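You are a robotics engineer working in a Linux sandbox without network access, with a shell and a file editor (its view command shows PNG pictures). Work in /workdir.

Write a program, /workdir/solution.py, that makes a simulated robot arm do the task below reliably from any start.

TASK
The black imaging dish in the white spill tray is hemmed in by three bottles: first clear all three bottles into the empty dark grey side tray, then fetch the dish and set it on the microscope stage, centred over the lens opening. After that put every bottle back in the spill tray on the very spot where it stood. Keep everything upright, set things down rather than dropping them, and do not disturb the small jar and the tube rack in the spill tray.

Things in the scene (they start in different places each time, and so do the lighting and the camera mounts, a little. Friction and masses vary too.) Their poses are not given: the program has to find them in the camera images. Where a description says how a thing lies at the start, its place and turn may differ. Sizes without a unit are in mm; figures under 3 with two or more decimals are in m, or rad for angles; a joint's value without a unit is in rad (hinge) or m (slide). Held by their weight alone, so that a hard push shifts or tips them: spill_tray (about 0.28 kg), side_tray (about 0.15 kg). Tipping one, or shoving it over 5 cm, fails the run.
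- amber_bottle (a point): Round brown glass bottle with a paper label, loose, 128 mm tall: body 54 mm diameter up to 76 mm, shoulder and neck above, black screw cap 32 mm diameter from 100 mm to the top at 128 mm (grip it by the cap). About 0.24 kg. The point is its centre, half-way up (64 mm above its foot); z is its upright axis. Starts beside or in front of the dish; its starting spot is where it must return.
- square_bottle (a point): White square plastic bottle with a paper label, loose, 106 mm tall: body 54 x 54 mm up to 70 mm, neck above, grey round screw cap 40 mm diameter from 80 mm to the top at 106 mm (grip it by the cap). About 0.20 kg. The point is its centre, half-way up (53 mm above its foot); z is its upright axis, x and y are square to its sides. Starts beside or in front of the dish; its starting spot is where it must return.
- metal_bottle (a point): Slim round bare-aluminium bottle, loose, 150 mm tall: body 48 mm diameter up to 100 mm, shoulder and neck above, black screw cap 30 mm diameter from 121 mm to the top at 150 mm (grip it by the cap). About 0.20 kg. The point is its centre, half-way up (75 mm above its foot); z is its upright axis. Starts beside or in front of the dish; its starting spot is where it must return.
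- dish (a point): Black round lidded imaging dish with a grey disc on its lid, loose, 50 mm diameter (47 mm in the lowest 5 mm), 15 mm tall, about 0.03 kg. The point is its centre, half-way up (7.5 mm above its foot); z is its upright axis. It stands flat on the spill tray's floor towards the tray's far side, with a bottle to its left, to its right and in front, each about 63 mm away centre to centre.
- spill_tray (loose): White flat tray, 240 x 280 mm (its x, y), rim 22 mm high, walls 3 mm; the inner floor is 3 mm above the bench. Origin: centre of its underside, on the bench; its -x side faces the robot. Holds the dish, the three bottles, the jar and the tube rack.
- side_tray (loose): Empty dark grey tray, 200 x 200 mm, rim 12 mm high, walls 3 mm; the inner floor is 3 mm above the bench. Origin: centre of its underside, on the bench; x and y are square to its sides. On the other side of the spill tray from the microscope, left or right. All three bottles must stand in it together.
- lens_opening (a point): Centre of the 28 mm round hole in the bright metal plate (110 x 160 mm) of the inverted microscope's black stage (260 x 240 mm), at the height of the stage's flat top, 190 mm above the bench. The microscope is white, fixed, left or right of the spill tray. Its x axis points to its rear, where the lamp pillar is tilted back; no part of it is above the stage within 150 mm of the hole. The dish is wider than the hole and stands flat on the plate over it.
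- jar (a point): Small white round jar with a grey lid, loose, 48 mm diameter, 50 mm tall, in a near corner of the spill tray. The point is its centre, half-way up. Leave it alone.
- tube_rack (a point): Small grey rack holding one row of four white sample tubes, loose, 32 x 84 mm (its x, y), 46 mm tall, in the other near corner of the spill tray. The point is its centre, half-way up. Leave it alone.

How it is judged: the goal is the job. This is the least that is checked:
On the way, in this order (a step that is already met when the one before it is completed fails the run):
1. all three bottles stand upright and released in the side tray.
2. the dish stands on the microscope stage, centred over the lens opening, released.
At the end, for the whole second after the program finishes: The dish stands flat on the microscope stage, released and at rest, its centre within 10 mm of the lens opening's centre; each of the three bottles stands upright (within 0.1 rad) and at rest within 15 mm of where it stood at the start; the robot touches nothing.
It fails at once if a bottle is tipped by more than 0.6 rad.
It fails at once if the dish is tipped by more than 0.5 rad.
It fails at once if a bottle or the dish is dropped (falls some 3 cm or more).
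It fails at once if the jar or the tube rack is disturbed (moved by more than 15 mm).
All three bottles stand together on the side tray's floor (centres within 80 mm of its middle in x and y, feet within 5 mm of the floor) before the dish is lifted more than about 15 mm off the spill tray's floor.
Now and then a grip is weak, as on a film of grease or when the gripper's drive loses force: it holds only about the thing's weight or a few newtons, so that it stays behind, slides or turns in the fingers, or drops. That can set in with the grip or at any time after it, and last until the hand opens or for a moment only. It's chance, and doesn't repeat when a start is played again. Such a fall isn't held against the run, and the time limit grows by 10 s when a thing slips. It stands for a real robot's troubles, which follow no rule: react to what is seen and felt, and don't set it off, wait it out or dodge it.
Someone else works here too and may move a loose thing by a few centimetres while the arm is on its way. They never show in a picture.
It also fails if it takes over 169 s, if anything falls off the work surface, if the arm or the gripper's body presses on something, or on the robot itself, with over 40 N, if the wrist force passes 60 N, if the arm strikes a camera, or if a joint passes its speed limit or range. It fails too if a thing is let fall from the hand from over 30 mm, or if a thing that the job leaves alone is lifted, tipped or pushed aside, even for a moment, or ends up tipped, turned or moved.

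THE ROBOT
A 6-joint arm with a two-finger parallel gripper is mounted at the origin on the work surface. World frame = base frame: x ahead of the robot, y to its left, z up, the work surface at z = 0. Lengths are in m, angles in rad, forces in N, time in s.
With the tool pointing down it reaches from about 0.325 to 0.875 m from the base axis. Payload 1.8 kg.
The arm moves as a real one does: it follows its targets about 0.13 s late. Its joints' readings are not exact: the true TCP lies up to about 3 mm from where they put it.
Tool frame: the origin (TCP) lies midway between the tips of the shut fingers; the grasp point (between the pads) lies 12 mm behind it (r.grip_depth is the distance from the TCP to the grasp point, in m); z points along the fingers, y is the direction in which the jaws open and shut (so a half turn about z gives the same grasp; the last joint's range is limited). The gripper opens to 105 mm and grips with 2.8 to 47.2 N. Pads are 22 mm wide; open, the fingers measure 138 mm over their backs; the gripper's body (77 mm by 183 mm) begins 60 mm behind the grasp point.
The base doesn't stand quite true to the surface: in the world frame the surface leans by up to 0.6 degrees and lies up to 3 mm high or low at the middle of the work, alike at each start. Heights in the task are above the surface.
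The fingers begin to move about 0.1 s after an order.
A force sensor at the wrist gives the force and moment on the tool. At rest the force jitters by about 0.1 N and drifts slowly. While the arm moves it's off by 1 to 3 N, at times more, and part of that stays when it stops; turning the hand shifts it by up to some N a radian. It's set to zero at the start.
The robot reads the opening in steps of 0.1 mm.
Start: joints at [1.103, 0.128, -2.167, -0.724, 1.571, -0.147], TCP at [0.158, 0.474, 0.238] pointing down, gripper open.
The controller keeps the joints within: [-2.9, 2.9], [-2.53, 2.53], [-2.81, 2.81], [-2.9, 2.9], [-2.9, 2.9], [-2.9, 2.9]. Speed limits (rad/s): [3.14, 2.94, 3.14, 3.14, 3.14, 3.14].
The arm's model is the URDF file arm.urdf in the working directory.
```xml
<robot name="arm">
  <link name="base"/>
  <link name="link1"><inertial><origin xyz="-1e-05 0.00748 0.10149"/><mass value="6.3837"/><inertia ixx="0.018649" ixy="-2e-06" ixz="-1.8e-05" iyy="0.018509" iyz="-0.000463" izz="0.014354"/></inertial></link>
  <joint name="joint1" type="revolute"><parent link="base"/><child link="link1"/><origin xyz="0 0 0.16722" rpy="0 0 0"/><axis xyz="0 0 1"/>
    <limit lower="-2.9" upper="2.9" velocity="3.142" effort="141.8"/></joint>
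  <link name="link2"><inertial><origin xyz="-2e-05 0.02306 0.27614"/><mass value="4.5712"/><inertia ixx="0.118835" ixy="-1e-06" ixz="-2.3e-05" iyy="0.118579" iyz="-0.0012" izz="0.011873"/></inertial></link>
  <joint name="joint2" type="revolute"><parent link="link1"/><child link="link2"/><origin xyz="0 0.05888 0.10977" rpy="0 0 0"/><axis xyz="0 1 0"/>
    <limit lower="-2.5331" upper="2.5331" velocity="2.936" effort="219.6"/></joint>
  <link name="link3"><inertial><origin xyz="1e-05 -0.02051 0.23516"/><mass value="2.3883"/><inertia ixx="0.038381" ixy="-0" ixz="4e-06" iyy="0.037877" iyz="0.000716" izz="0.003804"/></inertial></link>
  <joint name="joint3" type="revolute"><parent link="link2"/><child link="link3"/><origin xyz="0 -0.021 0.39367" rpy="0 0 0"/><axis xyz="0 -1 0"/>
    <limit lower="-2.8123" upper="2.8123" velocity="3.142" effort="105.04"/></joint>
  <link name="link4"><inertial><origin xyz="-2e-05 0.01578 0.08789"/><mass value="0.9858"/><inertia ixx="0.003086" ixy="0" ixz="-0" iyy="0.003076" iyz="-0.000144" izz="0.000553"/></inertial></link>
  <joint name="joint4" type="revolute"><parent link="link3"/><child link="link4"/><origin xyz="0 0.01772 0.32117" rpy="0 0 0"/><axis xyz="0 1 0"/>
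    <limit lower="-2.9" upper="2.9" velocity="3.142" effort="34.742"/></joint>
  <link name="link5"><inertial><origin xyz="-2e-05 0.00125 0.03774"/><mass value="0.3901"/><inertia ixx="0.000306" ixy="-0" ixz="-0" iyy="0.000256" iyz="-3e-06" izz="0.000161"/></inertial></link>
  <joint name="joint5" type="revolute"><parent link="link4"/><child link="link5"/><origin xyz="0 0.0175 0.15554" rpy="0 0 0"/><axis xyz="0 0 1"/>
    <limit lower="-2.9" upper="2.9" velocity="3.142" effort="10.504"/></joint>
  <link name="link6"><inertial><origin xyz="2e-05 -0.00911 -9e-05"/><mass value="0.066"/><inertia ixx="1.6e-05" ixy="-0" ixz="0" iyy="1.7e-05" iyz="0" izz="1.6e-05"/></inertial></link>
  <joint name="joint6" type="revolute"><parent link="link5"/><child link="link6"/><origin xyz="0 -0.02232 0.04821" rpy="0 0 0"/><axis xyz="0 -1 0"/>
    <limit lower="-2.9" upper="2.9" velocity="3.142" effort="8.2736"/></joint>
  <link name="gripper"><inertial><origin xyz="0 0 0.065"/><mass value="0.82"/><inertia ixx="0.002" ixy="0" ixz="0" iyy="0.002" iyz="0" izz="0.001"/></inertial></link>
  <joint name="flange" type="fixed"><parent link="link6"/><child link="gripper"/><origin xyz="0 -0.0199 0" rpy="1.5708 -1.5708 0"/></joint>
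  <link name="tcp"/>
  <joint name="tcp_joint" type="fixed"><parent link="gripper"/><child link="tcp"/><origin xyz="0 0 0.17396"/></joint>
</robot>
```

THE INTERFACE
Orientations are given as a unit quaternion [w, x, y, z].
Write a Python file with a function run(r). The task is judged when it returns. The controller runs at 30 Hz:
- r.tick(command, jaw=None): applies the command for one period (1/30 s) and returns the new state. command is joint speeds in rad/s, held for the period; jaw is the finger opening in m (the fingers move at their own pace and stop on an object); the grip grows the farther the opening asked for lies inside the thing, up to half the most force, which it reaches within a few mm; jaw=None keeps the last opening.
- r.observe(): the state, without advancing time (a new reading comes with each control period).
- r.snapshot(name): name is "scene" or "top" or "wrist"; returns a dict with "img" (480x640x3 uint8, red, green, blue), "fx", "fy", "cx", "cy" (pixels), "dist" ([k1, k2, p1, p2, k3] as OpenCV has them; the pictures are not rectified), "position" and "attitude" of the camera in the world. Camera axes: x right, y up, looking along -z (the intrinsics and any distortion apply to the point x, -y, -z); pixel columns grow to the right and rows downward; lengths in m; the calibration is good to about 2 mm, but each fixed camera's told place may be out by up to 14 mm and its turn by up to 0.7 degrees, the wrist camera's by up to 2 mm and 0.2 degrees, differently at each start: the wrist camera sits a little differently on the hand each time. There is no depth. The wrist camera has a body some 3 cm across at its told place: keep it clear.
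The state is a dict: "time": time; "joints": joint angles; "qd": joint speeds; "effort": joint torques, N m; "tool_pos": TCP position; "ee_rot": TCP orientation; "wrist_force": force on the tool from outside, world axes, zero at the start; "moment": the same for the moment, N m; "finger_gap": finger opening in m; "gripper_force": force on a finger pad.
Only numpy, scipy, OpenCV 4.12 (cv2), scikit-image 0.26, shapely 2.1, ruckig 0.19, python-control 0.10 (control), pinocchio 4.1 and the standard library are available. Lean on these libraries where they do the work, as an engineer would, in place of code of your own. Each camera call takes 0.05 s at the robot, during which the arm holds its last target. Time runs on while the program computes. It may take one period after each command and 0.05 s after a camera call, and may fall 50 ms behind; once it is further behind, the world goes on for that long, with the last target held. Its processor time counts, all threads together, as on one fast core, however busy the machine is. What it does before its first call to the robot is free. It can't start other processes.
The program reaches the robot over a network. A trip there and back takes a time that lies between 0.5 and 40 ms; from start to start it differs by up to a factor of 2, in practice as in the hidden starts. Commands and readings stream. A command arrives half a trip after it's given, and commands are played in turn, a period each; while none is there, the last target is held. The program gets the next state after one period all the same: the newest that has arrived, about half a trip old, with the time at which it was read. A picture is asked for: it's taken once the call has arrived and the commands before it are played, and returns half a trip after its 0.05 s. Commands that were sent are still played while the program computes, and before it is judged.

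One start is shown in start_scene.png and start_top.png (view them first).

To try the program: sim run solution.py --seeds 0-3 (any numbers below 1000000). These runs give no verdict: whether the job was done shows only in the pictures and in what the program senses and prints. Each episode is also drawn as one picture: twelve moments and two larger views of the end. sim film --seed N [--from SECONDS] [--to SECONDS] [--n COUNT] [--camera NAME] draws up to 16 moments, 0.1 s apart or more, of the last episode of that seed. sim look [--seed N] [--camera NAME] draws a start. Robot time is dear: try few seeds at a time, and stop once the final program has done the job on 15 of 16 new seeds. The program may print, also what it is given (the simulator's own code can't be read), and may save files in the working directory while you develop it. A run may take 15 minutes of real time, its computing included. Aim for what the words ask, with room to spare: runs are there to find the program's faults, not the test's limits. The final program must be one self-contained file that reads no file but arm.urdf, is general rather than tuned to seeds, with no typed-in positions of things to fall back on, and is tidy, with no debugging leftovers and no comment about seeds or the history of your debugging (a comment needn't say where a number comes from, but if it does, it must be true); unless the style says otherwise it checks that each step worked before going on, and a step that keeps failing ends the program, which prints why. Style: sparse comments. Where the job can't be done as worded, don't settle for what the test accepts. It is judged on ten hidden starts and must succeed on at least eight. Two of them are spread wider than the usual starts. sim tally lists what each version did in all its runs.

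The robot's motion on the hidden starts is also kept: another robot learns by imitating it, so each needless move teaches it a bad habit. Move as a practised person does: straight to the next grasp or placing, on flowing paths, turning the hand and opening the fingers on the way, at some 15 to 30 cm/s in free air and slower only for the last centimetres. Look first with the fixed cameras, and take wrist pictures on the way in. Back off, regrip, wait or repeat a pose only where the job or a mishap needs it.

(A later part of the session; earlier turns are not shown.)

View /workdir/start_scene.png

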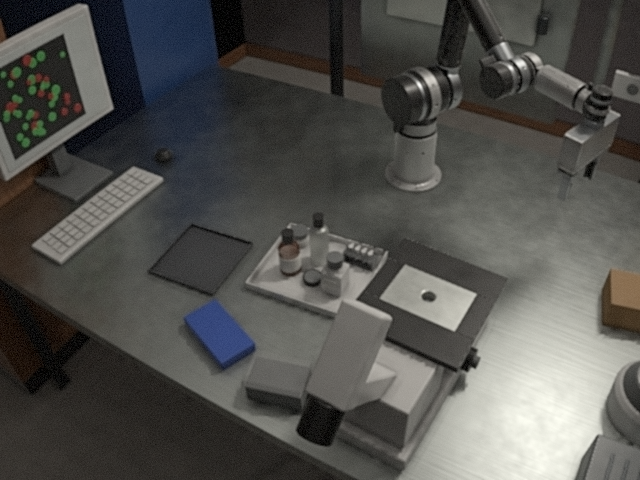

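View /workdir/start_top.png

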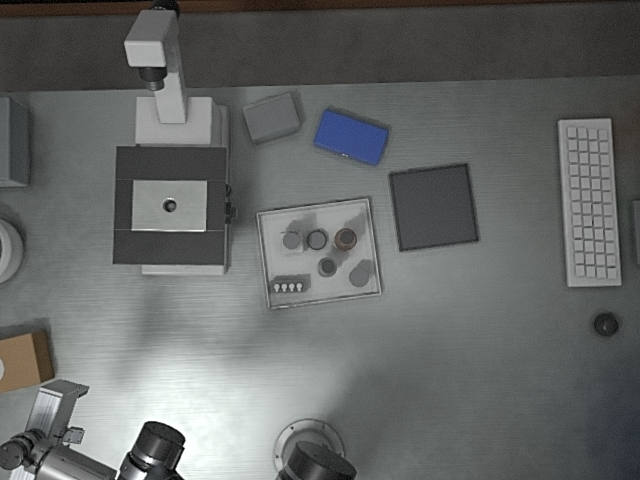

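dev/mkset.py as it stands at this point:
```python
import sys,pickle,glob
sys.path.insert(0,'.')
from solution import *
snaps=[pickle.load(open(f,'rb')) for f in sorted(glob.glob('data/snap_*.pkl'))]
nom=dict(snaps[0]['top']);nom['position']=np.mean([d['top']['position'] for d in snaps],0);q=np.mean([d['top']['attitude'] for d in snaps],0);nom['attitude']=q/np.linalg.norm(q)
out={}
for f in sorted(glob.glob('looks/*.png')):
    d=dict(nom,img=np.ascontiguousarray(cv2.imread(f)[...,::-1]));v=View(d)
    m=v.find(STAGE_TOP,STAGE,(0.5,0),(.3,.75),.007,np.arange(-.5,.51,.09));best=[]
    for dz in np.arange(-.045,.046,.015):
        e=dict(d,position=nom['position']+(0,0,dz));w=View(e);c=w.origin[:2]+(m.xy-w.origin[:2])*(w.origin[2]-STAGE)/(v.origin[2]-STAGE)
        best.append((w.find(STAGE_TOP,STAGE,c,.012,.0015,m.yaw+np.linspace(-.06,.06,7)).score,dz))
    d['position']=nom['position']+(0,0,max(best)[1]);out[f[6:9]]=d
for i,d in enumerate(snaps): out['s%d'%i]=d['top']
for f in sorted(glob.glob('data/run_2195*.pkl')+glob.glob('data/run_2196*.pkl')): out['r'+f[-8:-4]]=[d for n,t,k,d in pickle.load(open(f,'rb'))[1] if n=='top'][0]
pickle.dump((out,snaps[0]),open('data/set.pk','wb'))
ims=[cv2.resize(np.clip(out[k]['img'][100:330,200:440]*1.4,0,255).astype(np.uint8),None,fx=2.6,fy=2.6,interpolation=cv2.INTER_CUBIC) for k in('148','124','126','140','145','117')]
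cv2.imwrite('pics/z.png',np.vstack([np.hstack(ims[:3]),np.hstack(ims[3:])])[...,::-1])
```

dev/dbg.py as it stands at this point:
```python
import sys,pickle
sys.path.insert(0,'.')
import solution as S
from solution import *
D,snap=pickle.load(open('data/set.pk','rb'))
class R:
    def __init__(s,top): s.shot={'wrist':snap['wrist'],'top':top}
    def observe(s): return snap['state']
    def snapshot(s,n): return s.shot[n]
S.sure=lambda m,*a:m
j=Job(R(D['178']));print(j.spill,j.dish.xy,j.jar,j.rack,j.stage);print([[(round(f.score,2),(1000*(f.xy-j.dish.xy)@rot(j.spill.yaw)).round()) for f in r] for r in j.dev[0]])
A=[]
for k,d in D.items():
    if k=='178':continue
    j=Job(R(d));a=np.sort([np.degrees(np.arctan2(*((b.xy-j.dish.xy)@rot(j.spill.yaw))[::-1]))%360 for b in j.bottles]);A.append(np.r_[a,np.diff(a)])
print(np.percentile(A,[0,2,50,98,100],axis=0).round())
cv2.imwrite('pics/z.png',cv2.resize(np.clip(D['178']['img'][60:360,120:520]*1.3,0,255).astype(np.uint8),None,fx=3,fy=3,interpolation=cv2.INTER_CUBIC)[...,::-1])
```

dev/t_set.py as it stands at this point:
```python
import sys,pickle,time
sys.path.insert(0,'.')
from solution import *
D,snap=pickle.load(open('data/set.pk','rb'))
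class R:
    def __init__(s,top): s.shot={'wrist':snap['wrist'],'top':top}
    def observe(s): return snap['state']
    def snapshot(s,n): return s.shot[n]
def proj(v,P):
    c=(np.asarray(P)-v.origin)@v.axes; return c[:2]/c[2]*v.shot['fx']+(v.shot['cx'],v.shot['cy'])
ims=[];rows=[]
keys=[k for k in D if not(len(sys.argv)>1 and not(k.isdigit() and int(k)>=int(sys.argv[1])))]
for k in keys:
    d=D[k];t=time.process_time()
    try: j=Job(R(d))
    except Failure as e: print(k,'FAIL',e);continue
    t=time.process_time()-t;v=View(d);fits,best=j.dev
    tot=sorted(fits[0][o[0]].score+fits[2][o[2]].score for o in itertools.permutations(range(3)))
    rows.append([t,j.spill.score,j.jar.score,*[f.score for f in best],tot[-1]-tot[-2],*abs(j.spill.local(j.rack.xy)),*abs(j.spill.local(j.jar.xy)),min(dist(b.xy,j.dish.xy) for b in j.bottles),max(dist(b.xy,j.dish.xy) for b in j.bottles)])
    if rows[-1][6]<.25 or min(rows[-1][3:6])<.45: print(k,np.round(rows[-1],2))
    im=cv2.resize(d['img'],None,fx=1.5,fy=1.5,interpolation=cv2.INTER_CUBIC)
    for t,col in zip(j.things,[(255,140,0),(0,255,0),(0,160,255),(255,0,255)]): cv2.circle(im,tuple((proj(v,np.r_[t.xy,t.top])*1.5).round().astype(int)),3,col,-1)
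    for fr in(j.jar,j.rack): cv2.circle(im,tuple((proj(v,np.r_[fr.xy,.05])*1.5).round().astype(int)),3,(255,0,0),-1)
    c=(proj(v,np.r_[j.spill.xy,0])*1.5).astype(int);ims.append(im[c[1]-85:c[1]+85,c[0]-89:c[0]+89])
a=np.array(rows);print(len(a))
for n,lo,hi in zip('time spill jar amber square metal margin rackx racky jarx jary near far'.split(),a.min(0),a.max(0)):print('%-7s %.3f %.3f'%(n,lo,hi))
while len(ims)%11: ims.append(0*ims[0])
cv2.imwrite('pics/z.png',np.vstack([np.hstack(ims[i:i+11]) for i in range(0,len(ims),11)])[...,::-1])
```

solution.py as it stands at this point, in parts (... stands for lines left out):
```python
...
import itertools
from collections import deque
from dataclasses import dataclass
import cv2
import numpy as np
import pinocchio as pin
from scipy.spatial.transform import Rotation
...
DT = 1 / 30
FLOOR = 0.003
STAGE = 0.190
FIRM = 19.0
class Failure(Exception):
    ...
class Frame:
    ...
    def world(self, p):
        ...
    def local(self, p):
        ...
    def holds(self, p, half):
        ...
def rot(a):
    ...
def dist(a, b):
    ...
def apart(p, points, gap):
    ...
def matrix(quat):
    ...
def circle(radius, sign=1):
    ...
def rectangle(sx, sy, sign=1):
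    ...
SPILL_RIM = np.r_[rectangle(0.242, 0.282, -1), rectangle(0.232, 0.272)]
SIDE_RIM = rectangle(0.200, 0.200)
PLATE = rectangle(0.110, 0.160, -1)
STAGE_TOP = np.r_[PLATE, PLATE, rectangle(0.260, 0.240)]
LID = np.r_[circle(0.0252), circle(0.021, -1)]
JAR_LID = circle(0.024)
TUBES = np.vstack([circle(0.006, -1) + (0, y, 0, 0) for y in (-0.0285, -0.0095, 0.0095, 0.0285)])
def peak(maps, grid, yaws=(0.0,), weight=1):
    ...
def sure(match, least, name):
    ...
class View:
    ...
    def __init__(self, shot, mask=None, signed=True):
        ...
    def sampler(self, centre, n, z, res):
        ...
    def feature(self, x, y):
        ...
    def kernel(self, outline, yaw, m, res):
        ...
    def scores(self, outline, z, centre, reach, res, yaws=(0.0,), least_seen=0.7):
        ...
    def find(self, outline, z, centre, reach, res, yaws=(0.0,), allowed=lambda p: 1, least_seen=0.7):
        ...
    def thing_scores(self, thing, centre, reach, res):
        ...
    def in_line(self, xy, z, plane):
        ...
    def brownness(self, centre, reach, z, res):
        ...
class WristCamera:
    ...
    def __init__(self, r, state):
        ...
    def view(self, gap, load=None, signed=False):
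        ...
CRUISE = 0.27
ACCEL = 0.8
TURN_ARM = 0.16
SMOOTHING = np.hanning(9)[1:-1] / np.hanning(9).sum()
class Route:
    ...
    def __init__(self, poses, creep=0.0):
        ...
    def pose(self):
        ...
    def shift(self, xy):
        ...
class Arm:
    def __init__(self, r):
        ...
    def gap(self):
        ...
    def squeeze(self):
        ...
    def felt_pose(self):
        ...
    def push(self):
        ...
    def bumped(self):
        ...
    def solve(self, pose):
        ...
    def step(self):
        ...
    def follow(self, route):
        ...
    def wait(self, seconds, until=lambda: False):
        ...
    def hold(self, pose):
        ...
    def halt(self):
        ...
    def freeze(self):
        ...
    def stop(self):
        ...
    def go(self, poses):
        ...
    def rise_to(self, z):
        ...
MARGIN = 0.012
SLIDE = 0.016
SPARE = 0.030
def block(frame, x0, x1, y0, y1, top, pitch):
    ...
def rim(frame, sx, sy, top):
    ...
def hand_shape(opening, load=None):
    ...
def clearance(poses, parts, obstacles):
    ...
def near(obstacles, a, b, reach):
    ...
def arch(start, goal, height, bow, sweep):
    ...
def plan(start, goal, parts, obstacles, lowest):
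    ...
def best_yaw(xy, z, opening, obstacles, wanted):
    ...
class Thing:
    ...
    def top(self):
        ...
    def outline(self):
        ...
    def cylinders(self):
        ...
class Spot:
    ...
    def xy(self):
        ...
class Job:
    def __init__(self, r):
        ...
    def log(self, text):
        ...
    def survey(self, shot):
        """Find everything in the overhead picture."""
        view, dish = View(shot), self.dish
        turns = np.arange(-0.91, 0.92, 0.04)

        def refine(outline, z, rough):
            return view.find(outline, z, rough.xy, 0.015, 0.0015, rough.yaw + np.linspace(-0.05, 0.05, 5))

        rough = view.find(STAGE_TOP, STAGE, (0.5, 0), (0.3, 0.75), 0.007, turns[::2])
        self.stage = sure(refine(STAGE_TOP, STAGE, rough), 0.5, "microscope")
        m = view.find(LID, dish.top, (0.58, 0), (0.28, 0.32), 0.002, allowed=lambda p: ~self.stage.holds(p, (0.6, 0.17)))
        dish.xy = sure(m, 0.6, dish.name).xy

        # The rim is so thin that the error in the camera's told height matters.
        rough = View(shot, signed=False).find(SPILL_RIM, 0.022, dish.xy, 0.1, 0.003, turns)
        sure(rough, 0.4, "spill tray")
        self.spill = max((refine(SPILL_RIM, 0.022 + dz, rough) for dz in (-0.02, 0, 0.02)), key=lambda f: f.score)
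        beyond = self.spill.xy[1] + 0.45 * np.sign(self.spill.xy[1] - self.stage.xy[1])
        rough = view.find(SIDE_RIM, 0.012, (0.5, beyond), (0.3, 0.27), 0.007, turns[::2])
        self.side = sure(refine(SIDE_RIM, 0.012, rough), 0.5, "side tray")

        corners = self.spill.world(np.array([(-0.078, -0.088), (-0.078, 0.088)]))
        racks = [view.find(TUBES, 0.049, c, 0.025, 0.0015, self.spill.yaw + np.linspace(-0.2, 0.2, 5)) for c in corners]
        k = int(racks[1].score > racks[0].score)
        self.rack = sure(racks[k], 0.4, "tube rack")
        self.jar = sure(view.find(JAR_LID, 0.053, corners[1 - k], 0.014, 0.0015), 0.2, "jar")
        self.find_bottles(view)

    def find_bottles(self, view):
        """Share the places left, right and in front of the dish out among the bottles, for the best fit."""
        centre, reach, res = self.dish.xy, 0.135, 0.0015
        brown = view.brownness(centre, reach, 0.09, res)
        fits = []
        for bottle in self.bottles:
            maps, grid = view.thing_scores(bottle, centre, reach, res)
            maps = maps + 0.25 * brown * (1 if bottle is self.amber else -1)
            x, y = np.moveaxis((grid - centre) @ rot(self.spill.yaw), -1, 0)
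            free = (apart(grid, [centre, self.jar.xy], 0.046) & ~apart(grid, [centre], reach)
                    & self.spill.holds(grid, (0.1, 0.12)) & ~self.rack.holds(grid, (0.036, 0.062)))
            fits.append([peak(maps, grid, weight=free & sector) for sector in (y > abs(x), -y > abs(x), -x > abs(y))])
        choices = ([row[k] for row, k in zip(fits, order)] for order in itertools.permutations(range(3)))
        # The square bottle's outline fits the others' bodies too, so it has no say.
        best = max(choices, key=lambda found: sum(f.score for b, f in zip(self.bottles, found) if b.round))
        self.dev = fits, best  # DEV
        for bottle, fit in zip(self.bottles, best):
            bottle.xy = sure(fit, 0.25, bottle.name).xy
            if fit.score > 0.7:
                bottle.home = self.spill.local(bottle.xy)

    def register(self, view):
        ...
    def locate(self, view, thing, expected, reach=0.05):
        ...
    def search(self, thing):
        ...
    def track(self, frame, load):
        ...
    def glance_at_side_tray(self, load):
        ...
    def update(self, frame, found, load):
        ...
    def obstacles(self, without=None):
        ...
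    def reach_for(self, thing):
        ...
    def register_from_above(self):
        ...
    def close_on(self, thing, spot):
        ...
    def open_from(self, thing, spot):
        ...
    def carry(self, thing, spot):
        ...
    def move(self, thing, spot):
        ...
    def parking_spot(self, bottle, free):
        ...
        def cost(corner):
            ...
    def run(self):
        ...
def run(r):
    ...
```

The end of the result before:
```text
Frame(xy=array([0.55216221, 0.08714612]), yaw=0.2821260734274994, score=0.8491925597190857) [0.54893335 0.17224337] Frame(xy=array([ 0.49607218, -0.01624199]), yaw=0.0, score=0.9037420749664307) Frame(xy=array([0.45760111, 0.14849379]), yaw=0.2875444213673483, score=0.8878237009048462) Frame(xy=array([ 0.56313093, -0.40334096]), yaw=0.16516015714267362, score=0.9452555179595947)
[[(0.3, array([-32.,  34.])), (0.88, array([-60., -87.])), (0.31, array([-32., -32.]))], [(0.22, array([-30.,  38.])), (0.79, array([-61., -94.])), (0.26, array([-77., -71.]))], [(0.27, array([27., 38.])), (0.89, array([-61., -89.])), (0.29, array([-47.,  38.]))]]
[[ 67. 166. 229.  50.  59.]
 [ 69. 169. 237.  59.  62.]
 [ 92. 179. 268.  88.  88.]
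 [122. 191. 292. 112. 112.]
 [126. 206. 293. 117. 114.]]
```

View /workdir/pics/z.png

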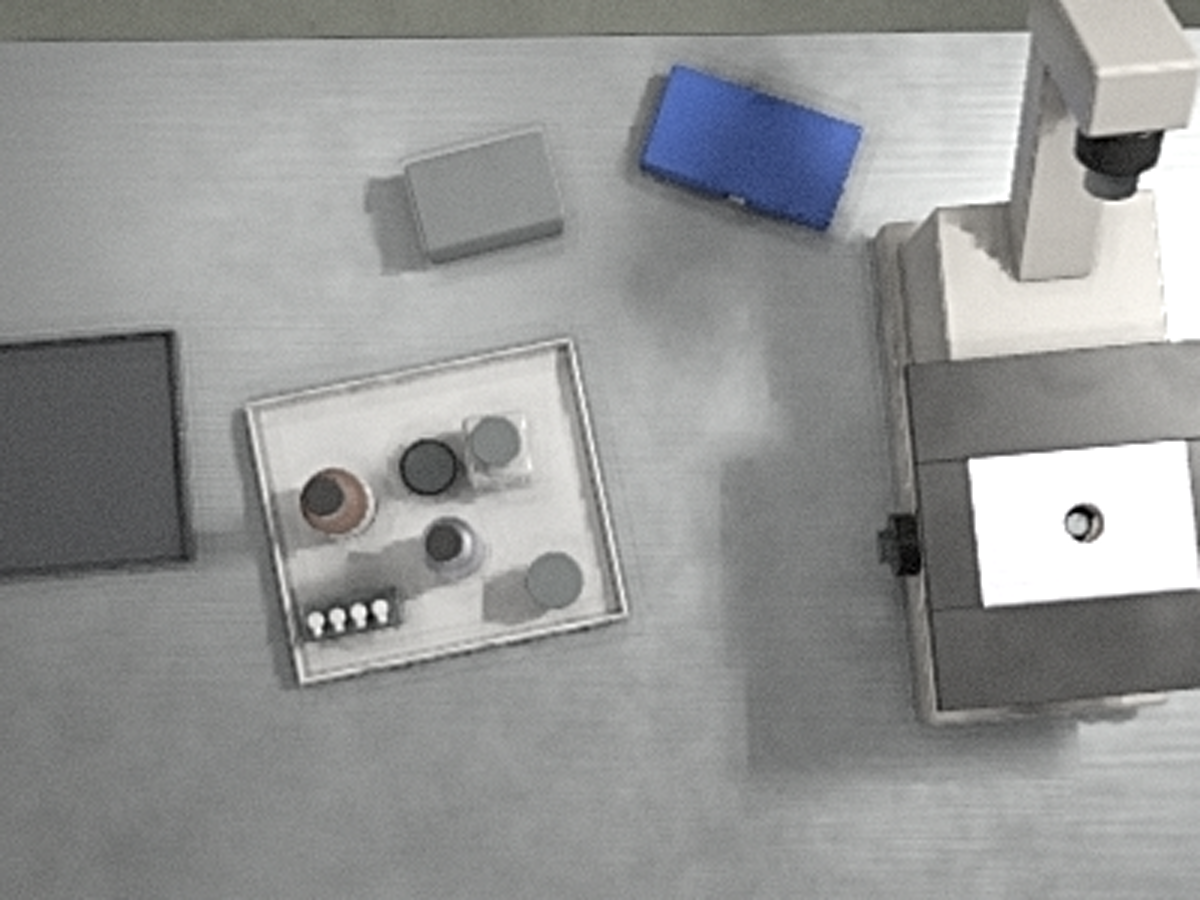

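```bash
cd /workdir; python - <<'E'
s=open('solution.py').read()
def rep(a,b):
    global s
    assert s.count(a)>=1,a
    s=s.replace(a,b)
old=s[s.index("        m = view.find(LID, dish.top, (0.58, 0)"):s.index("        beyond = self.spill.xy[1]")]
rep(old,'''        rough = View(shot, signed=False).find(SPILL_RIM, 0.022, (0.56, 0), (0.24, 0.28), 0.0035, turns,
                                              allowed=lambda p: ~self.stage.holds(p, (0.6, 0.23)))
        self.rough = rough  # DEV
        sure(rough, 0.4, "spill tray")
        # The rim is so thin that the error in the camera's told height matters.
        self.spill = max((refine(SPILL_RIM, 0.022 + dz, rough) for dz in (-0.02, 0, 0.02)), key=lambda f: f.score)
''')
rep('''        self.find_bottles(view)
''','''        middle = Frame(self.spill.world(np.array([0.05, 0])), self.spill.yaw)
        m = view.find(LID, dish.top, middle.xy, 0.06, 0.0015, allowed=lambda p: middle.holds(p, (0.042, 0.038)))
        self.dishscore = m.score  # DEV
        dish.xy = sure(m, 0.4, dish.name).xy
        self.find_bottles(view)
''')
rep("turns = np.arange(-0.91, 0.92, 0.04)","turns = np.arange(-0.96, 0.97, 0.04)")
rep('''            fits.append([peak(maps, grid, weight=free & sector) for sector in (y > abs(x), -y > abs(x), -x > abs(y))])
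''','''            bearing = np.degrees(np.arctan2(y, -x))
            fits.append([peak(maps, grid, weight=free & (bearing >= a) & (bearing < b))
                         for a, b in ((37, 145), (-37, 37), (-145, -37))])
''')
open('solution.py','w').write(s)
s=open('dev/t_set.py').read()
s=s.replace("for b in j.bottles)])\n","for b in j.bottles),j.rough.score,j.dishscore,*j.spill.local(j.dish.xy)])\n    POS[k]=np.array([t.xy for t in j.things]+[j.jar.xy,j.rack.xy,j.side.xy])\n").replace("near far'","near far rough dish dishx dishy'").replace("ims=[];rows=[]","ims=[];rows=[];POS={}")
s+="pickle.dump(POS,open('data/pos.pk','wb'))\n"
open('dev/t_set.py','w').write(s)
E
for s in $(seq 220 285); do p=$(sim look --seed $s --camera top | awk '{print $2}'); mv $p looks/$s.png; done; python dev/mkset.py; python dev/t_set.py; python dev/t_set.py 220 > /dev/null
```

View /workdir/pics/z.png

```text
124 [ 1.29  0.69  0.79  0.67  0.68  0.84  0.18  0.07  0.09  0.08  0.07  0.08
  0.09  0.62  0.83  0.05 -0.  ]
191 [1.24 0.69 0.88 0.96 0.68 0.65 0.19 0.08 0.09 0.08 0.08 0.07 0.08 0.74
 0.79 0.03 0.  ]
192 [1.07 0.95 0.78 1.05 0.42 0.84 0.49 0.08 0.08 0.07 0.09 0.06 0.09 0.73
 0.91 0.03 0.  ]
209 [1.18 0.5  0.88 0.96 0.81 0.73 0.24 0.07 0.09 0.07 0.09 0.06 0.07 0.78
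 0.93 0.04 0.  ]
256 [1.09 0.82 0.75 1.1  0.8  0.69 0.24 0.07 0.09 0.08 0.08 0.06 0.07 0.78
 0.87 0.04 0.  ]
273 [ 1.21  0.75  0.81  0.98  0.39  0.71  0.32  0.07  0.08  0.08  0.09  0.06
  0.08  0.67  0.91  0.04 -0.  ]
r1525 [1.22 0.73 0.74 0.97 0.48 0.76 0.22 0.08 0.09 0.08 0.09 0.06 0.08 0.79
 0.96 0.05 0.  ]
214
time    0.892 1.401
spill   0.503 0.954
jar     0.352 0.962
amber   0.669 1.226
square  0.389 0.956
metal   0.650 0.957
margin  0.178 0.599
rackx   0.053 0.084
racky   0.072 0.102
jarx    0.062 0.094
jary    0.074 0.098
near    0.056 0.086
far     0.063 0.119
rough   0.543 0.841
dish    0.736 0.978
dishx   0.020 0.069
dishy   -0.021 0.020
```

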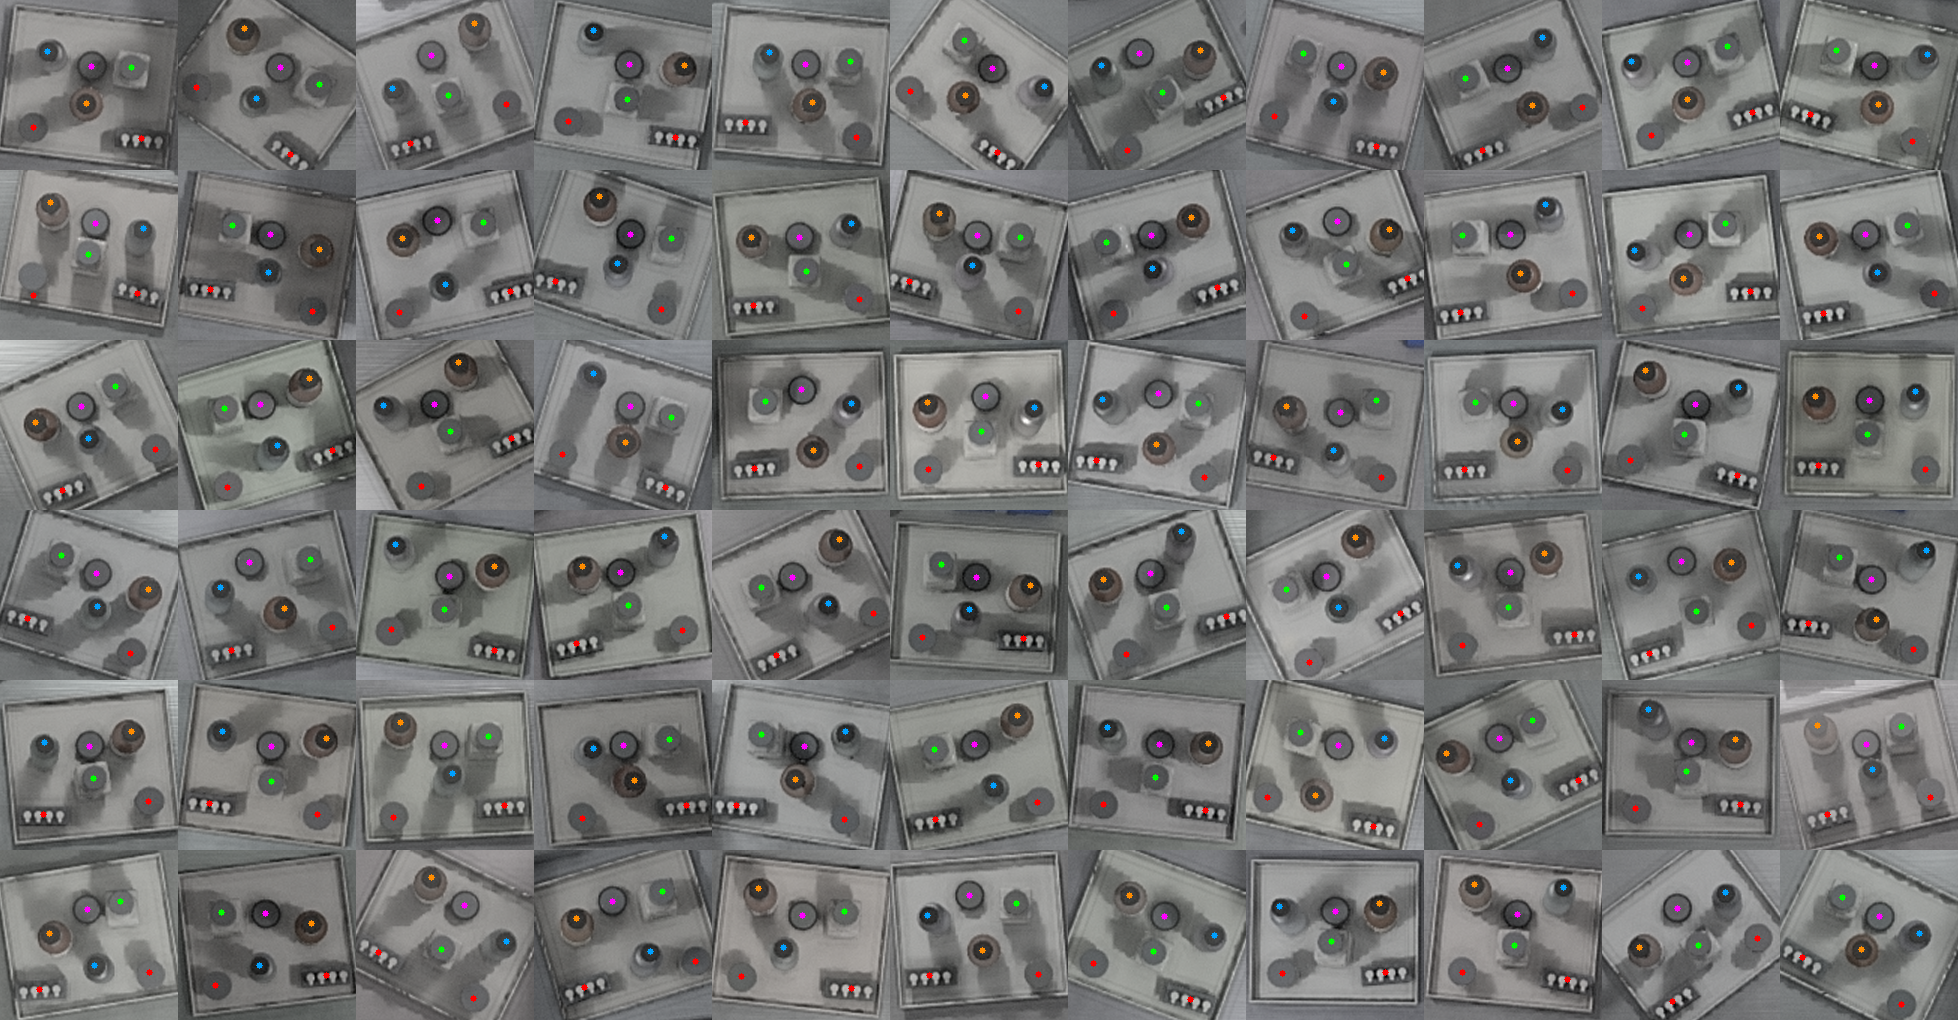

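```bash
cd /workdir; cat > dev/dbg.py <<'E'
import sys,pickle
sys.path.insert(0,'.')
from solution import *
D,snap=pickle.load(open('data/set.pk','rb'))
class R:
    def __init__(s,top): s.shot={'wrist':snap['wrist'],'top':top}
    def observe(s): return snap['state']
    def snapshot(s,n): return s.shot[n]
for k,d in D.items():
    j=Job(R(d));r=abs(j.spill.local(j.rack.xy));y=j.spill.local(j.dish.xy)[1]
    if not(.066<r[0]<.085 and .08<r[1]<.096 and abs(y)<.009):
        v=View(d);o=[]
        for dz in(-.06,-.04,-.02,0,.02,.04,.06):
            m=v.find(SPILL_RIM,.022+dz,j.rough.xy,.03,.0015,j.rough.yaw+np.linspace(-.05,.05,5));o.append('%.2f@%d'%(m.score,1000*dist(m.xy,j.rough.xy)))
        print(k,r.round(3),'%.3f'%y,'rough',abs(j.rough.local(j.rack.xy)).round(3),'%.2f'%j.spill.score,o)
E
python dev/dbg.py
```

```text
126 [0.078 0.085] -0.010 rough [0.066 0.09 ] 0.52 ['0.40@22', '0.47@15', '0.48@23', '0.41@26', '0.52@12', '0.41@11', '0.46@13']
130 [0.079 0.076] 0.014 rough [0.075 0.067] 0.68 ['0.48@25', '0.40@29', '0.82@19', '0.42@14', '0.49@22', '0.65@13', '0.42@15']
143 [0.084 0.078] 0.008 rough [0.071 0.093] 0.71 ['0.63@8', '0.67@16', '0.71@20', '0.35@14', '0.69@8', '0.71@6', '0.35@16']
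147 [0.082 0.083] -0.017 rough [0.07  0.076] 0.87 ['0.27@9', '0.58@14', '0.87@13', '0.49@13', '0.47@20', '0.70@22', '0.58@5']
161 [0.062 0.09 ] 0.000 rough [0.051 0.088] 0.69 ['0.81@30', '0.18@29', '0.82@22', '0.84@21', '0.28@15', '0.71@23', '0.60@13']
163 [0.076 0.091] -0.011 rough [0.064 0.081] 0.72 ['0.72@24', '0.24@4', '0.72@15', '0.65@12', '0.39@22', '0.53@13', '0.53@15']
176 [0.073 0.094] 0.013 rough [0.066 0.08 ] 0.74 ['0.66@19', '0.64@24', '0.36@23', '0.74@15', '0.64@14', '0.45@23', '0.56@21']
205 [0.081 0.075] -0.010 rough [0.066 0.079] 0.70 ['0.79@30', '0.66@28', '0.25@31', '0.81@18', '0.90@17', '0.30@15', '0.56@22']
207 [0.08  0.076] -0.016 rough [0.066 0.079] 0.63 ['0.56@27', '0.31@28', '0.46@28', '0.81@18', '0.54@16', '0.37@22', '0.66@21']
213 [0.076 0.073] 0.018 rough [0.059 0.078] 0.55 ['0.38@30', '0.38@17', '0.69@18', '0.49@16', '0.43@18', '0.62@18', '0.50@14']
214 [0.059 0.093] 0.001 rough [0.065 0.084] 0.63 ['0.67@20', '0.44@24', '0.32@4', '0.63@9', '0.63@19', '0.28@20', '0.51@17']
215 [0.081 0.091] -0.021 rough [0.074 0.101] 0.62 ['0.43@20', '0.29@22', '0.62@14', '0.45@21', '0.45@14', '0.60@13', '0.41@14']
216 [0.058 0.081] 0.002 rough [0.063 0.067] 0.64 ['0.51@28', '0.25@25', '0.76@18', '0.79@16', '0.34@7', '0.56@22', '0.63@21']
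231 [0.053 0.086] 0.001 rough [0.057 0.089] 0.51 ['0.38@31', '0.34@27', '0.73@21', '0.45@24', '0.40@18', '0.51@19', '0.42@6']
236 [0.074 0.102] 0.014 rough [0.058 0.093] 0.73 ['0.45@31', '0.46@20', '0.86@17', '0.54@14', '0.49@15', '0.65@18', '0.49@9']
238 [0.08  0.093] -0.020 rough [0.071 0.08 ] 0.86 ['0.71@26', '0.67@24', '0.28@26', '0.63@15', '0.86@15', '0.41@15', '0.43@23']
247 [0.074 0.093] -0.012 rough [0.079 0.088] 0.91 ['0.66@8', '0.44@14', '0.84@4', '0.91@6', '0.46@16', '0.64@16', '0.60@19']
254 [0.078 0.084] 0.020 rough [0.065 0.089] 0.86 ['0.69@26', '0.53@23', '0.42@31', '0.86@15', '0.64@14', '0.46@17', '0.63@21']
258 [0.073 0.072] 0.009 rough [0.064 0.062] 0.73 ['0.73@23', '0.28@18', '0.91@21', '0.77@21', '0.49@30', '0.67@19', '0.58@19']
280 [0.061 0.084] 0.011 rough [0.05 0.09] 0.77 ['0.82@32', '0.49@31', '0.64@27', '0.91@22', '0.41@20', '0.61@24', '0.78@12']
s19 [0.071 0.088] 0.013 rough [0.063 0.095] 0.78 ['0.57@13', '0.35@18', '0.75@9', '0.78@10', '0.30@27', '0.54@19', '0.73@20']
```

```bash
cd /workdir; python - <<'E'
s=open('solution.py').read()
def rep(a,b):
    global s
    assert s.count(a)>=1,a
    s=s.replace(a,b)
rep("rough.xy, 0.015, 0.0015","rough.xy, 0.024, 0.0015")
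rep("for dz in (-0.02, 0, 0.02)","for dz in (-0.014, 0, 0.014)")
rep("TUBES, 0.049, c, 0.025,","TUBES, 0.049, c, 0.03,")
rep("view.find(JAR_LID, 0.053, corners[1 - k], 0.014, 0.0015)","view.find(JAR_LID, 0.053, across, 0.016, 0.0015)")
rep('''        self.jar = sure(''','''        across = self.rack.xy + corners[1 - k] - corners[k]
        self.jar = sure(''')
open('solution.py','w').write(s)
E
cp data/pos.pk data/pos_old.pk; python dev/t_set.py | tail -19; python - <<'E'
import pickle,numpy as np
a,b=(pickle.load(open('/workdir/data/%s.pk'%n,'rb')) for n in('pos_old','pos'))
for k in a:
    d=np.linalg.norm(a[k]-b[k],axis=1)
    if d.max()>.003: print(k,(d*1000).round())
E
cp solution.py dev/solution_dev.py; sed -i '/# DEV$/d' solution.py; sed -n '/^# -* the job/,$p' solution.py; awk 'length>125' solution.py; wc -l solution.py
```

```text
 0.94 0.05 0.  ]
214
time    0.867 1.246
spill   0.504 0.966
jar     0.351 0.962
amber   0.669 1.225
square  0.395 0.956
metal   0.650 0.957
margin  0.179 0.599
rackx   0.063 0.088
racky   0.073 0.098
jarx    0.066 0.094
jary    0.072 0.098
near    0.056 0.086
far     0.063 0.119
rough   0.543 0.841
dish    0.714 0.977
dishx   0.021 0.064
dishy   -0.020 0.020
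231 [ 0.  0.  0.  0. 28.  3.  0.]
# ---------------------------------------------------------------- the job

@dataclass(eq=False)
class Thing:
    name: str
    height: float
    width: float
    grip_height: float
    radius: float
    shoulder: float
    cap_foot: float = 0.0
    round: bool = True
    xy: np.ndarray = None
    level: float = FLOOR
    home: np.ndarray = None

    @property
    def top(self):
        return self.level + self.height

    @property
    def outline(self):
        return circle(0.49 * self.width) if self.cap_foot else LID

    def cylinders(self):
        neck = self.cap_foot or self.height
        return [(*self.xy, self.width / 2, self.top),
                (*self.xy, self.radius, self.level + (self.shoulder + neck) / 2)]


@dataclass
class Spot:
    """Where a thing is to stand: a place in a frame that is looked for again on the way in."""
    frame: Frame
    offset: np.ndarray
    level: float
    tolerance: float

    @property
    def xy(self):
        return self.frame.world(self.offset)


class Job:
    def __init__(self, r):
        self.amber = Thing("amber bottle", 0.128, 0.032, 0.104, 0.027, 0.076, 0.100)
        self.square = Thing("square bottle", 0.106, 0.040, 0.083, 0.037, 0.070, 0.080, round=False)
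        self.metal = Thing("metal bottle", 0.150, 0.030, 0.126, 0.024, 0.100, 0.121)
        self.dish = Thing("dish", 0.015, 0.050, 0.004, 0.025, 0.015)
        self.bottles = [self.amber, self.square, self.metal]
        self.things = self.bottles + [self.dish]
        self.r = r
        self.arm = Arm(r)
        self.camera = WristCamera(r, self.arm.state)
        self.top_error = None
        self.survey(r.snapshot("top"))

    def log(self, text):
        print("%5.1f s  %s" % (self.arm.state["time"], text))

    # ---- seeing

    def survey(self, shot):
        """Find everything in the overhead picture."""
        view, dish = View(shot), self.dish
        turns = np.arange(-0.96, 0.97, 0.04)

        def refine(outline, z, rough):
            return view.find(outline, z, rough.xy, 0.024, 0.0015, rough.yaw + np.linspace(-0.05, 0.05, 5))

        rough = view.find(STAGE_TOP, STAGE, (0.5, 0), (0.3, 0.75), 0.007, turns[::2])
        self.stage = sure(refine(STAGE_TOP, STAGE, rough), 0.5, "microscope")
        rough = View(shot, signed=False).find(SPILL_RIM, 0.022, (0.56, 0), (0.24, 0.28), 0.0035, turns,
                                              allowed=lambda p: ~self.stage.holds(p, (0.6, 0.23)))
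        sure(rough, 0.4, "spill tray")
        # The rim is so thin that the error in the camera's told height matters.
        self.spill = max((refine(SPILL_RIM, 0.022 + dz, rough) for dz in (-0.014, 0, 0.014)), key=lambda f: f.score)
        beyond = self.spill.xy[1] + 0.45 * np.sign(self.spill.xy[1] - self.stage.xy[1])
        rough = view.find(SIDE_RIM, 0.012, (0.5, beyond), (0.3, 0.27), 0.007, turns[::2])
        self.side = sure(refine(SIDE_RIM, 0.012, rough), 0.5, "side tray")

        corners = self.spill.world(np.array([(-0.078, -0.088), (-0.078, 0.088)]))
        racks = [view.find(TUBES, 0.049, c, 0.03, 0.0015, self.spill.yaw + np.linspace(-0.2, 0.2, 5)) for c in corners]
        k = int(racks[1].score > racks[0].score)
        self.rack = sure(racks[k], 0.4, "tube rack")
        across = self.rack.xy + corners[1 - k] - corners[k]
        self.jar = sure(view.find(JAR_LID, 0.053, across, 0.016, 0.0015), 0.2, "jar")
        middle = Frame(self.spill.world(np.array([0.05, 0])), self.spill.yaw)
        m = view.find(LID, dish.top, middle.xy, 0.06, 0.0015, allowed=lambda p: middle.holds(p, (0.042, 0.038)))
        dish.xy = sure(m, 0.4, dish.name).xy
        self.find_bottles(view)

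    def find_bottles(self, view):
        """Share the places left, right and in front of the dish out among the bottles, for the best fit."""
        centre, reach, res = self.dish.xy, 0.135, 0.0015
        brown = view.brownness(centre, reach, 0.09, res)
        fits = []
        for bottle in self.bottles:
            maps, grid = view.thing_scores(bottle, centre, reach, res)
            maps = maps + 0.25 * brown * (1 if bottle is self.amber else -1)
            x, y = np.moveaxis((grid - centre) @ rot(self.spill.yaw), -1, 0)
            free = (apart(grid, [centre, self.jar.xy], 0.046) & ~apart(grid, [centre], reach)
                    & self.spill.holds(grid, (0.1, 0.12)) & ~self.rack.holds(grid, (0.036, 0.062)))
            bearing = np.degrees(np.arctan2(y, -x))
            fits.append([peak(maps, grid, weight=free & (bearing >= a) & (bearing < b))
                         for a, b in ((37, 145), (-37, 37), (-145, -37))])
        choices = ([row[k] for row, k in zip(fits, order)] for order in itertools.permutations(range(3)))
        # The square bottle's outline fits the others' bodies too, so it has no say.
        best = max(choices, key=lambda found: sum(f.score for b, f in zip(self.bottles, found) if b.round))
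        for bottle, fit in zip(self.bottles, best):
            bottle.xy = sure(fit, 0.25, bottle.name).xy
            if fit.score > 0.7:
                bottle.home = self.spill.local(bottle.xy)

    def register(self, view):
        """Take out the overhead camera's mounting error: the shift at which the wrist camera sees the group."""
        maps = [view.thing_scores(t, t.xy, 0.045, 0.0015) for t in self.things]
        offsets = maps[0][1] - self.things[0].xy
        group = peak(sum(m for m, _ in maps), offsets)
        fits = [peak(m, offsets, weight=~apart(offsets, [group.xy], 0.005)) for m, _ in maps]
        shifts = [f.xy for f in fits if f.score > 0.4]
        if len(shifts) >= 2:
            self.top_error = np.median(shifts, axis=0)
            for frame in (self.stage, self.spill, self.side, self.jar, self.rack):
                frame.xy = frame.xy + self.top_error
            for thing, fit in zip(self.things, fits):
                thing.xy = thing.xy + (fit.xy if fit.score > 0.45 else self.top_error)
                if fit.score > 0.45:
                    thing.home = self.spill.local(thing.xy)
            jar = view.find(JAR_LID, 0.053, self.jar.xy, 0.02, 0.0015)
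            if jar.score > 0.55:
                self.jar = jar

    def locate(self, view, thing, expected, reach=0.05):
        """Look for a thing round the place where it is expected. Returns whether it was found."""
        maps, grid = view.thing_scores(thing, expected, reach, max(0.00125, reach / 70))
        lookalikes = [view.in_line(self.jar.xy, 0.053, thing.top)]
        lookalikes += [view.in_line(t.xy, t.level + h, thing.top) for t in self.things
                       if t is not thing for h in np.linspace(t.shoulder, t.height, 3)]
        as_expected = ~apart(grid, [expected], 0.006)
        m = peak(maps, grid, weight=np.where(as_expected, 1.18, apart(grid, lookalikes, 0.014)))
        elsewhere = 0.6 if thing is self.dish else 0.42 if reach < 0.1 else 0.53
        if m.score < (0.3 if dist(m.xy, expected) < 0.006 else elsewhere):
            return False
        thing.xy = view.find(thing.outline, thing.top, m.xy, 0.002, 0.001).xy
        return True

    def search(self, thing):
        """Back off upwards and find a thing that is not where it should be."""
        arm = self.arm
        arm.jaw = thing.width + SPARE
        clear = max(arm.pose[2], thing.top)
        for rise, reach in ((0.06, 0.09), (0.13, 0.18), (0.20, 0.27)):
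            z = min(clear + rise, 0.40)
            if dist(arm.pose, thing.xy) > 0.04:
                arm.go(plan(arm.pose, np.r_[thing.xy, z, arm.pose[3]], hand_shape(arm.jaw), self.obstacles(), z))
            arm.rise_to(z)
            arm.wait(0.3)
            view = self.camera.view(arm.gap)
            expected = thing.xy
            for level in (STAGE, FLOOR) if dist(expected, self.stage.xy) < 0.2 + reach else (FLOOR,):
                thing.level = level
                if arm.pose[2] > thing.top and self.locate(view, thing, expected, reach):
                    if self.stage.holds(thing.xy, (0.13, 0.12)) == (level == STAGE):
                        in_tray = self.spill.holds(thing.xy, (0.12, 0.14)) or self.side.holds(thing.xy, 0.1)
                        thing.level = level if in_tray or level == STAGE else 0.0
                        return
                    thing.xy = expected
        raise Failure("cannot find the %s standing anywhere" % thing.name)

    def track(self, frame, load):
        """Look for the side tray or the stage again past the load. Returns whether it was seen."""
        if frame is self.side:
            outline, z, reach, turn, signed = SIDE_RIM, 0.012, 0.06, 0.24, True
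        else:
            outline, z, reach, turn, signed = STAGE_TOP, STAGE, 0.03, 0.0, False
        view = self.camera.view(self.arm.gap, load, signed)
        yaws = frame.yaw + np.arange(-turn, turn + 0.01, 0.06)
        m = view.find(outline, z, frame.xy, reach, 0.004, yaws, least_seen=0.4)
        m = view.find(outline, z, m.xy, 0.006, 0.002, m.yaw + np.linspace(-0.03, 0.03, 3), least_seen=0.4)
        slack = 0 if frame is self.stage else 0.005 if m.score > 0.85 else 0.012
        if m.score > 0.5 and dist(m.xy, frame.xy) >= slack:
            self.update(frame, m, load)
        return m.score > 0.5

    def glance_at_side_tray(self, load):
        view = View(self.r.snapshot("top"))
        view.origin[:2] += self.top_error
        m = view.find(SIDE_RIM, 0.012, self.side.xy, 0.06, 0.004, self.side.yaw + np.linspace(-0.24, 0.24, 9))
        if m.score > 0.65 and dist(m.xy, self.side.xy) > 0.014:
            self.update(self.side, m, load)

    def update(self, frame, found, load):
        if frame is self.side and dist(found.xy, frame.xy) > 0.012:
            for thing in self.things:
                if thing is not load and frame.holds(thing.xy, 0.1):
                    thing.xy = found.world(frame.local(thing.xy))
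        frame.xy, frame.yaw = found.xy, found.yaw

    def obstacles(self, without=None):
        return np.vstack([[c for t in self.things if t is not without for c in t.cylinders()],
                          rim(self.spill, 0.237, 0.277, 0.022), rim(self.side, 0.197, 0.197, 0.012),
                          (*self.jar.xy, 0.026, 0.054), block(self.rack, -0.018, 0.018, -0.045, 0.045, 0.050, 0.02),
                          block(self.stage, -0.135, 0.135, -0.125, 0.125, STAGE, 0.04),
                          block(self.stage, -0.17, 0.30, -0.14, 0.14, 0.14, 0.05),
                          block(self.stage, 0.15, 0.33, -0.10, 0.10, 0.24, 0.05),
                          block(self.stage, 0.15, 0.40, -0.055, 0.055, 0.70, 0.05)])

    # ---- handling

    def reach_for(self, thing):
        """Bring the open fingers round a thing, looking at it on the way down. Returns whether they got there."""
        arm = self.arm
        opening = thing.width + SPARE
        expected = thing.xy
        leaving = [t.top for t in self.things if arm.pose[2] < t.top and dist(arm.pose, t.xy) < 0.03]
        lowest = max(leaving, default=0) + 0.026
        for _ in range(3):
            aim, z = thing.xy, thing.level + thing.grip_height
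            wanted = arm.pose[3] if self.top_error is not None else self.spill.yaw
            yaw, _ = best_yaw(aim, z, opening, self.obstacles(thing), wanted)
            lowest = max(lowest, thing.top + 0.05)
            route = Route(plan(arm.pose, np.r_[aim, z, yaw], hand_shape(opening), self.obstacles(), lowest))
            seen = False
            for left in arm.follow(route):
                if arm.state["tool_pos"][2] > max(leaving, default=0):
                    arm.jaw = opening
                if thing is self.dish and left < 0.007 and arm.push()[2] > 3:
                    arm.halt()
                    arm.rise_to(arm.pose[2] + 0.002)
                    return True
                if arm.bumped():
                    arm.stop()
                    self.log("bumped into something on the way to the " + thing.name)
                    return False
                if self.top_error is None and left < 0.17:
                    self.register(self.camera.view(arm.gap))
                    if self.top_error is None:
                        self.register_from_above()
                        expected = thing.xy
                        break
                    route.shift(thing.xy - aim)
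                    aim = expected = thing.xy
                elif not seen and left < thing.top - z + 0.005:
                    seen = self.locate(self.camera.view(arm.gap), thing, expected)
                    if not seen:
                        arm.freeze()
                        self.log("the %s is not in sight" % thing.name)
                        return False
                    if dist(thing.xy, aim) > 0.008:
                        arm.freeze()
                        self.log("the %s has been moved" % thing.name)
                        break
                    route.shift(thing.xy - aim)
            else:
                return True
            lowest = 0
        return False

    def register_from_above(self):
        arm = self.arm
        arm.go([arm.pose, np.r_[self.dish.xy - (0.04, 0), 0.27, self.spill.yaw]])
        self.register(self.camera.view(arm.gap))
        if self.top_error is None:
            raise Failure("the wrist camera does not see the bottles where the overhead camera does")

    def close_on(self, thing, spot):
        arm = self.arm
        arm.jaw = thing.width - 0.012
        arm.step()
        if spot.frame is self.side and dist(thing.xy, self.side.xy) > 0.25:
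            self.glance_at_side_tray(thing)
        arm.wait(0.7, lambda: arm.squeeze > FIRM)
        arm.wait(0.07)
        return abs(arm.gap - thing.width) < 0.003 and arm.squeeze > FIRM

    def open_from(self, thing, spot):
        arm = self.arm
        arm.jaw = thing.width + SPARE
        arm.wait(0.13)
        if spot.frame is self.side and self.side.holds(thing.xy, 0.12):
            self.track(self.side, thing)
        arm.wait(1.0, lambda: arm.gap > thing.width + 0.7 * SPARE)

    def carry(self, thing, spot):
        """Take a gripped thing to its spot and feel it down. Returns whether it is still in the fingers."""
        arm = self.arm
        start = arm.felt_pose()
        held_at = start[2] - thing.level
        ahead = (thing.xy - start[:2]) @ rot(start[3]) * (1, 0)
        source = Spot(Frame(thing.xy), np.zeros(2), thing.level, 0)
        lowest = max(start[2] + 0.05, spot.level + held_at + (0.05 if thing.cap_foot else 0.035))
        for _ in range(4):
            z = spot.level + held_at
            yaw, _ = best_yaw(spot.xy, z, thing.width + SPARE, self.obstacles(thing), arm.pose[3])
            aim = spot.xy
            goal = np.r_[aim - rot(yaw) @ ahead, z + 0.004, yaw]
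            path = plan(arm.pose, goal, hand_shape(thing.width, thing), self.obstacles(thing), lowest)
            route = Route(path, creep=0.004 if spot is source else 0.016)
            looks = [0.04, 0.012] if spot.frame is self.side else [0.03] if spot.frame is self.stage else []
            for left in arm.follow(route):
                here = arm.felt_pose()
                thing.xy = here[:2] + rot(here[3]) @ ahead
                landing = dist(here, goal) < 0.012 and left < 0.03
                if arm.gap < thing.width - 0.004:
                    arm.stop()
                    self.log("the %s slipped from the fingers" % thing.name)
                    return False
                if landing and arm.push()[2] > (3 if left < 0.012 else 4):
                    arm.halt()
                    if here[2] > z + 0.008:
                        arm.wait(0.1)
                        if arm.push()[2] < 1.5:
                            lowest = 0
                            break
                    felt = here[2] - held_at
                    thing.level = felt if abs(felt - spot.level) < 0.007 else spot.level
                    return True
                if arm.squeeze < FIRM and spot is not source and 3 * dist(here, start) < dist(start, goal):
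                    arm.stop()
                    self.log("the grip on the %s has gone weak" % thing.name)
                    spot, lowest = source, 0
                    break
                if arm.bumped():
                    arm.stop()
                    self.log("the %s bumped into something" % thing.name)
                    lowest = arm.pose[2] + 0.04
                    break
                if looks and left < looks[0]:
                    looks = [d for d in looks[1:] if d < left - 0.01]
                    if not self.track(spot.frame, thing):
                        arm.freeze()
                        self.log("poor view of where the %s goes" % thing.name)
                        arm.rise_to(arm.pose[2] + 0.05)
                        self.track(spot.frame, thing)
                        break
                    if dist(spot.xy, aim) > max(0.010, 0.5 * left):
                        arm.freeze()
                        self.log("the place for the %s has moved" % thing.name)
                        lowest = 0
                        break
                    route.shift(spot.xy - aim)
            else:
                if spot is not source:
                    self.log("felt no surface under the " + thing.name)
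                thing.level = spot.level
                return True
        raise Failure("cannot bring the %s to its place" % thing.name)

    def move(self, thing, spot):
        """Pick a thing up and stand it on its spot, until it is seen to stand there."""
        arm = self.arm
        for _ in range(5):
            if dist(arm.pose, thing.xy) > 0.004 or arm.pose[2] > thing.level + thing.grip_height + 0.005:
                if not self.reach_for(thing):
                    self.search(thing)
                    continue
            if thing.home is None:
                thing.home = self.spill.local(thing.xy)
            if not self.close_on(thing, spot):
                self.log("poor grip on the " + thing.name)
            elif not self.carry(thing, spot):
                self.search(thing)
                continue
            self.open_from(thing, spot)
            left_at = thing.xy
            if not self.locate(self.camera.view(arm.gap), thing, left_at, 0.025) or dist(thing.xy, left_at) > 0.005:
                self.log("the %s did not stay where it was let go" % thing.name)
                self.search(thing)
            if dist(thing.xy, spot.xy) < spot.tolerance:
                self.log("%s placed, %.1f mm off" % (thing.name, 1000 * dist(thing.xy, spot.xy)))
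                return
        raise Failure("the %s will not go to its place" % thing.name)

    def parking_spot(self, bottle, free):
        """A corner of the side tray: the far ones first, so that no bottle has to pass over another."""
        def cost(corner):
            xy = self.side.world(corner)
            beyond = (xy - self.side.xy) @ (self.side.xy - self.spill.xy) > 0
            _, turning = best_yaw(xy, FLOOR + bottle.grip_height, bottle.width + SPARE,
                                  self.obstacles(bottle), self.arm.pose[3] if self.top_error is not None else self.spill.yaw)
            return turning - 5 * beyond + dist(xy, bottle.xy) + 10 * (np.hypot(*xy) > 0.84)
        return Spot(self.side, free.pop(int(np.argmin([cost(c) for c in free]))), FLOOR, 0.015)

    def run(self):
        order = sorted(self.bottles, key=lambda b: dist(b.xy, self.side.xy))
        free = [np.array(c) for c in itertools.product((-0.045, 0.045), repeat=2)]
        for bottle in order:
            self.move(bottle, self.parking_spot(bottle, free))
        self.move(self.dish, Spot(self.stage, np.zeros(2), STAGE, 0.005))
        for bottle in reversed(order):
            self.move(bottle, Spot(self.spill, bottle.home, FLOOR, 0.008))
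        self.arm.rise_to(order[0].top + 0.05)
        self.log("done")


def run(r):
    try:
        Job(r).run()
    except Failure as why:
        print("stopped:", why)
847 solution.py
```

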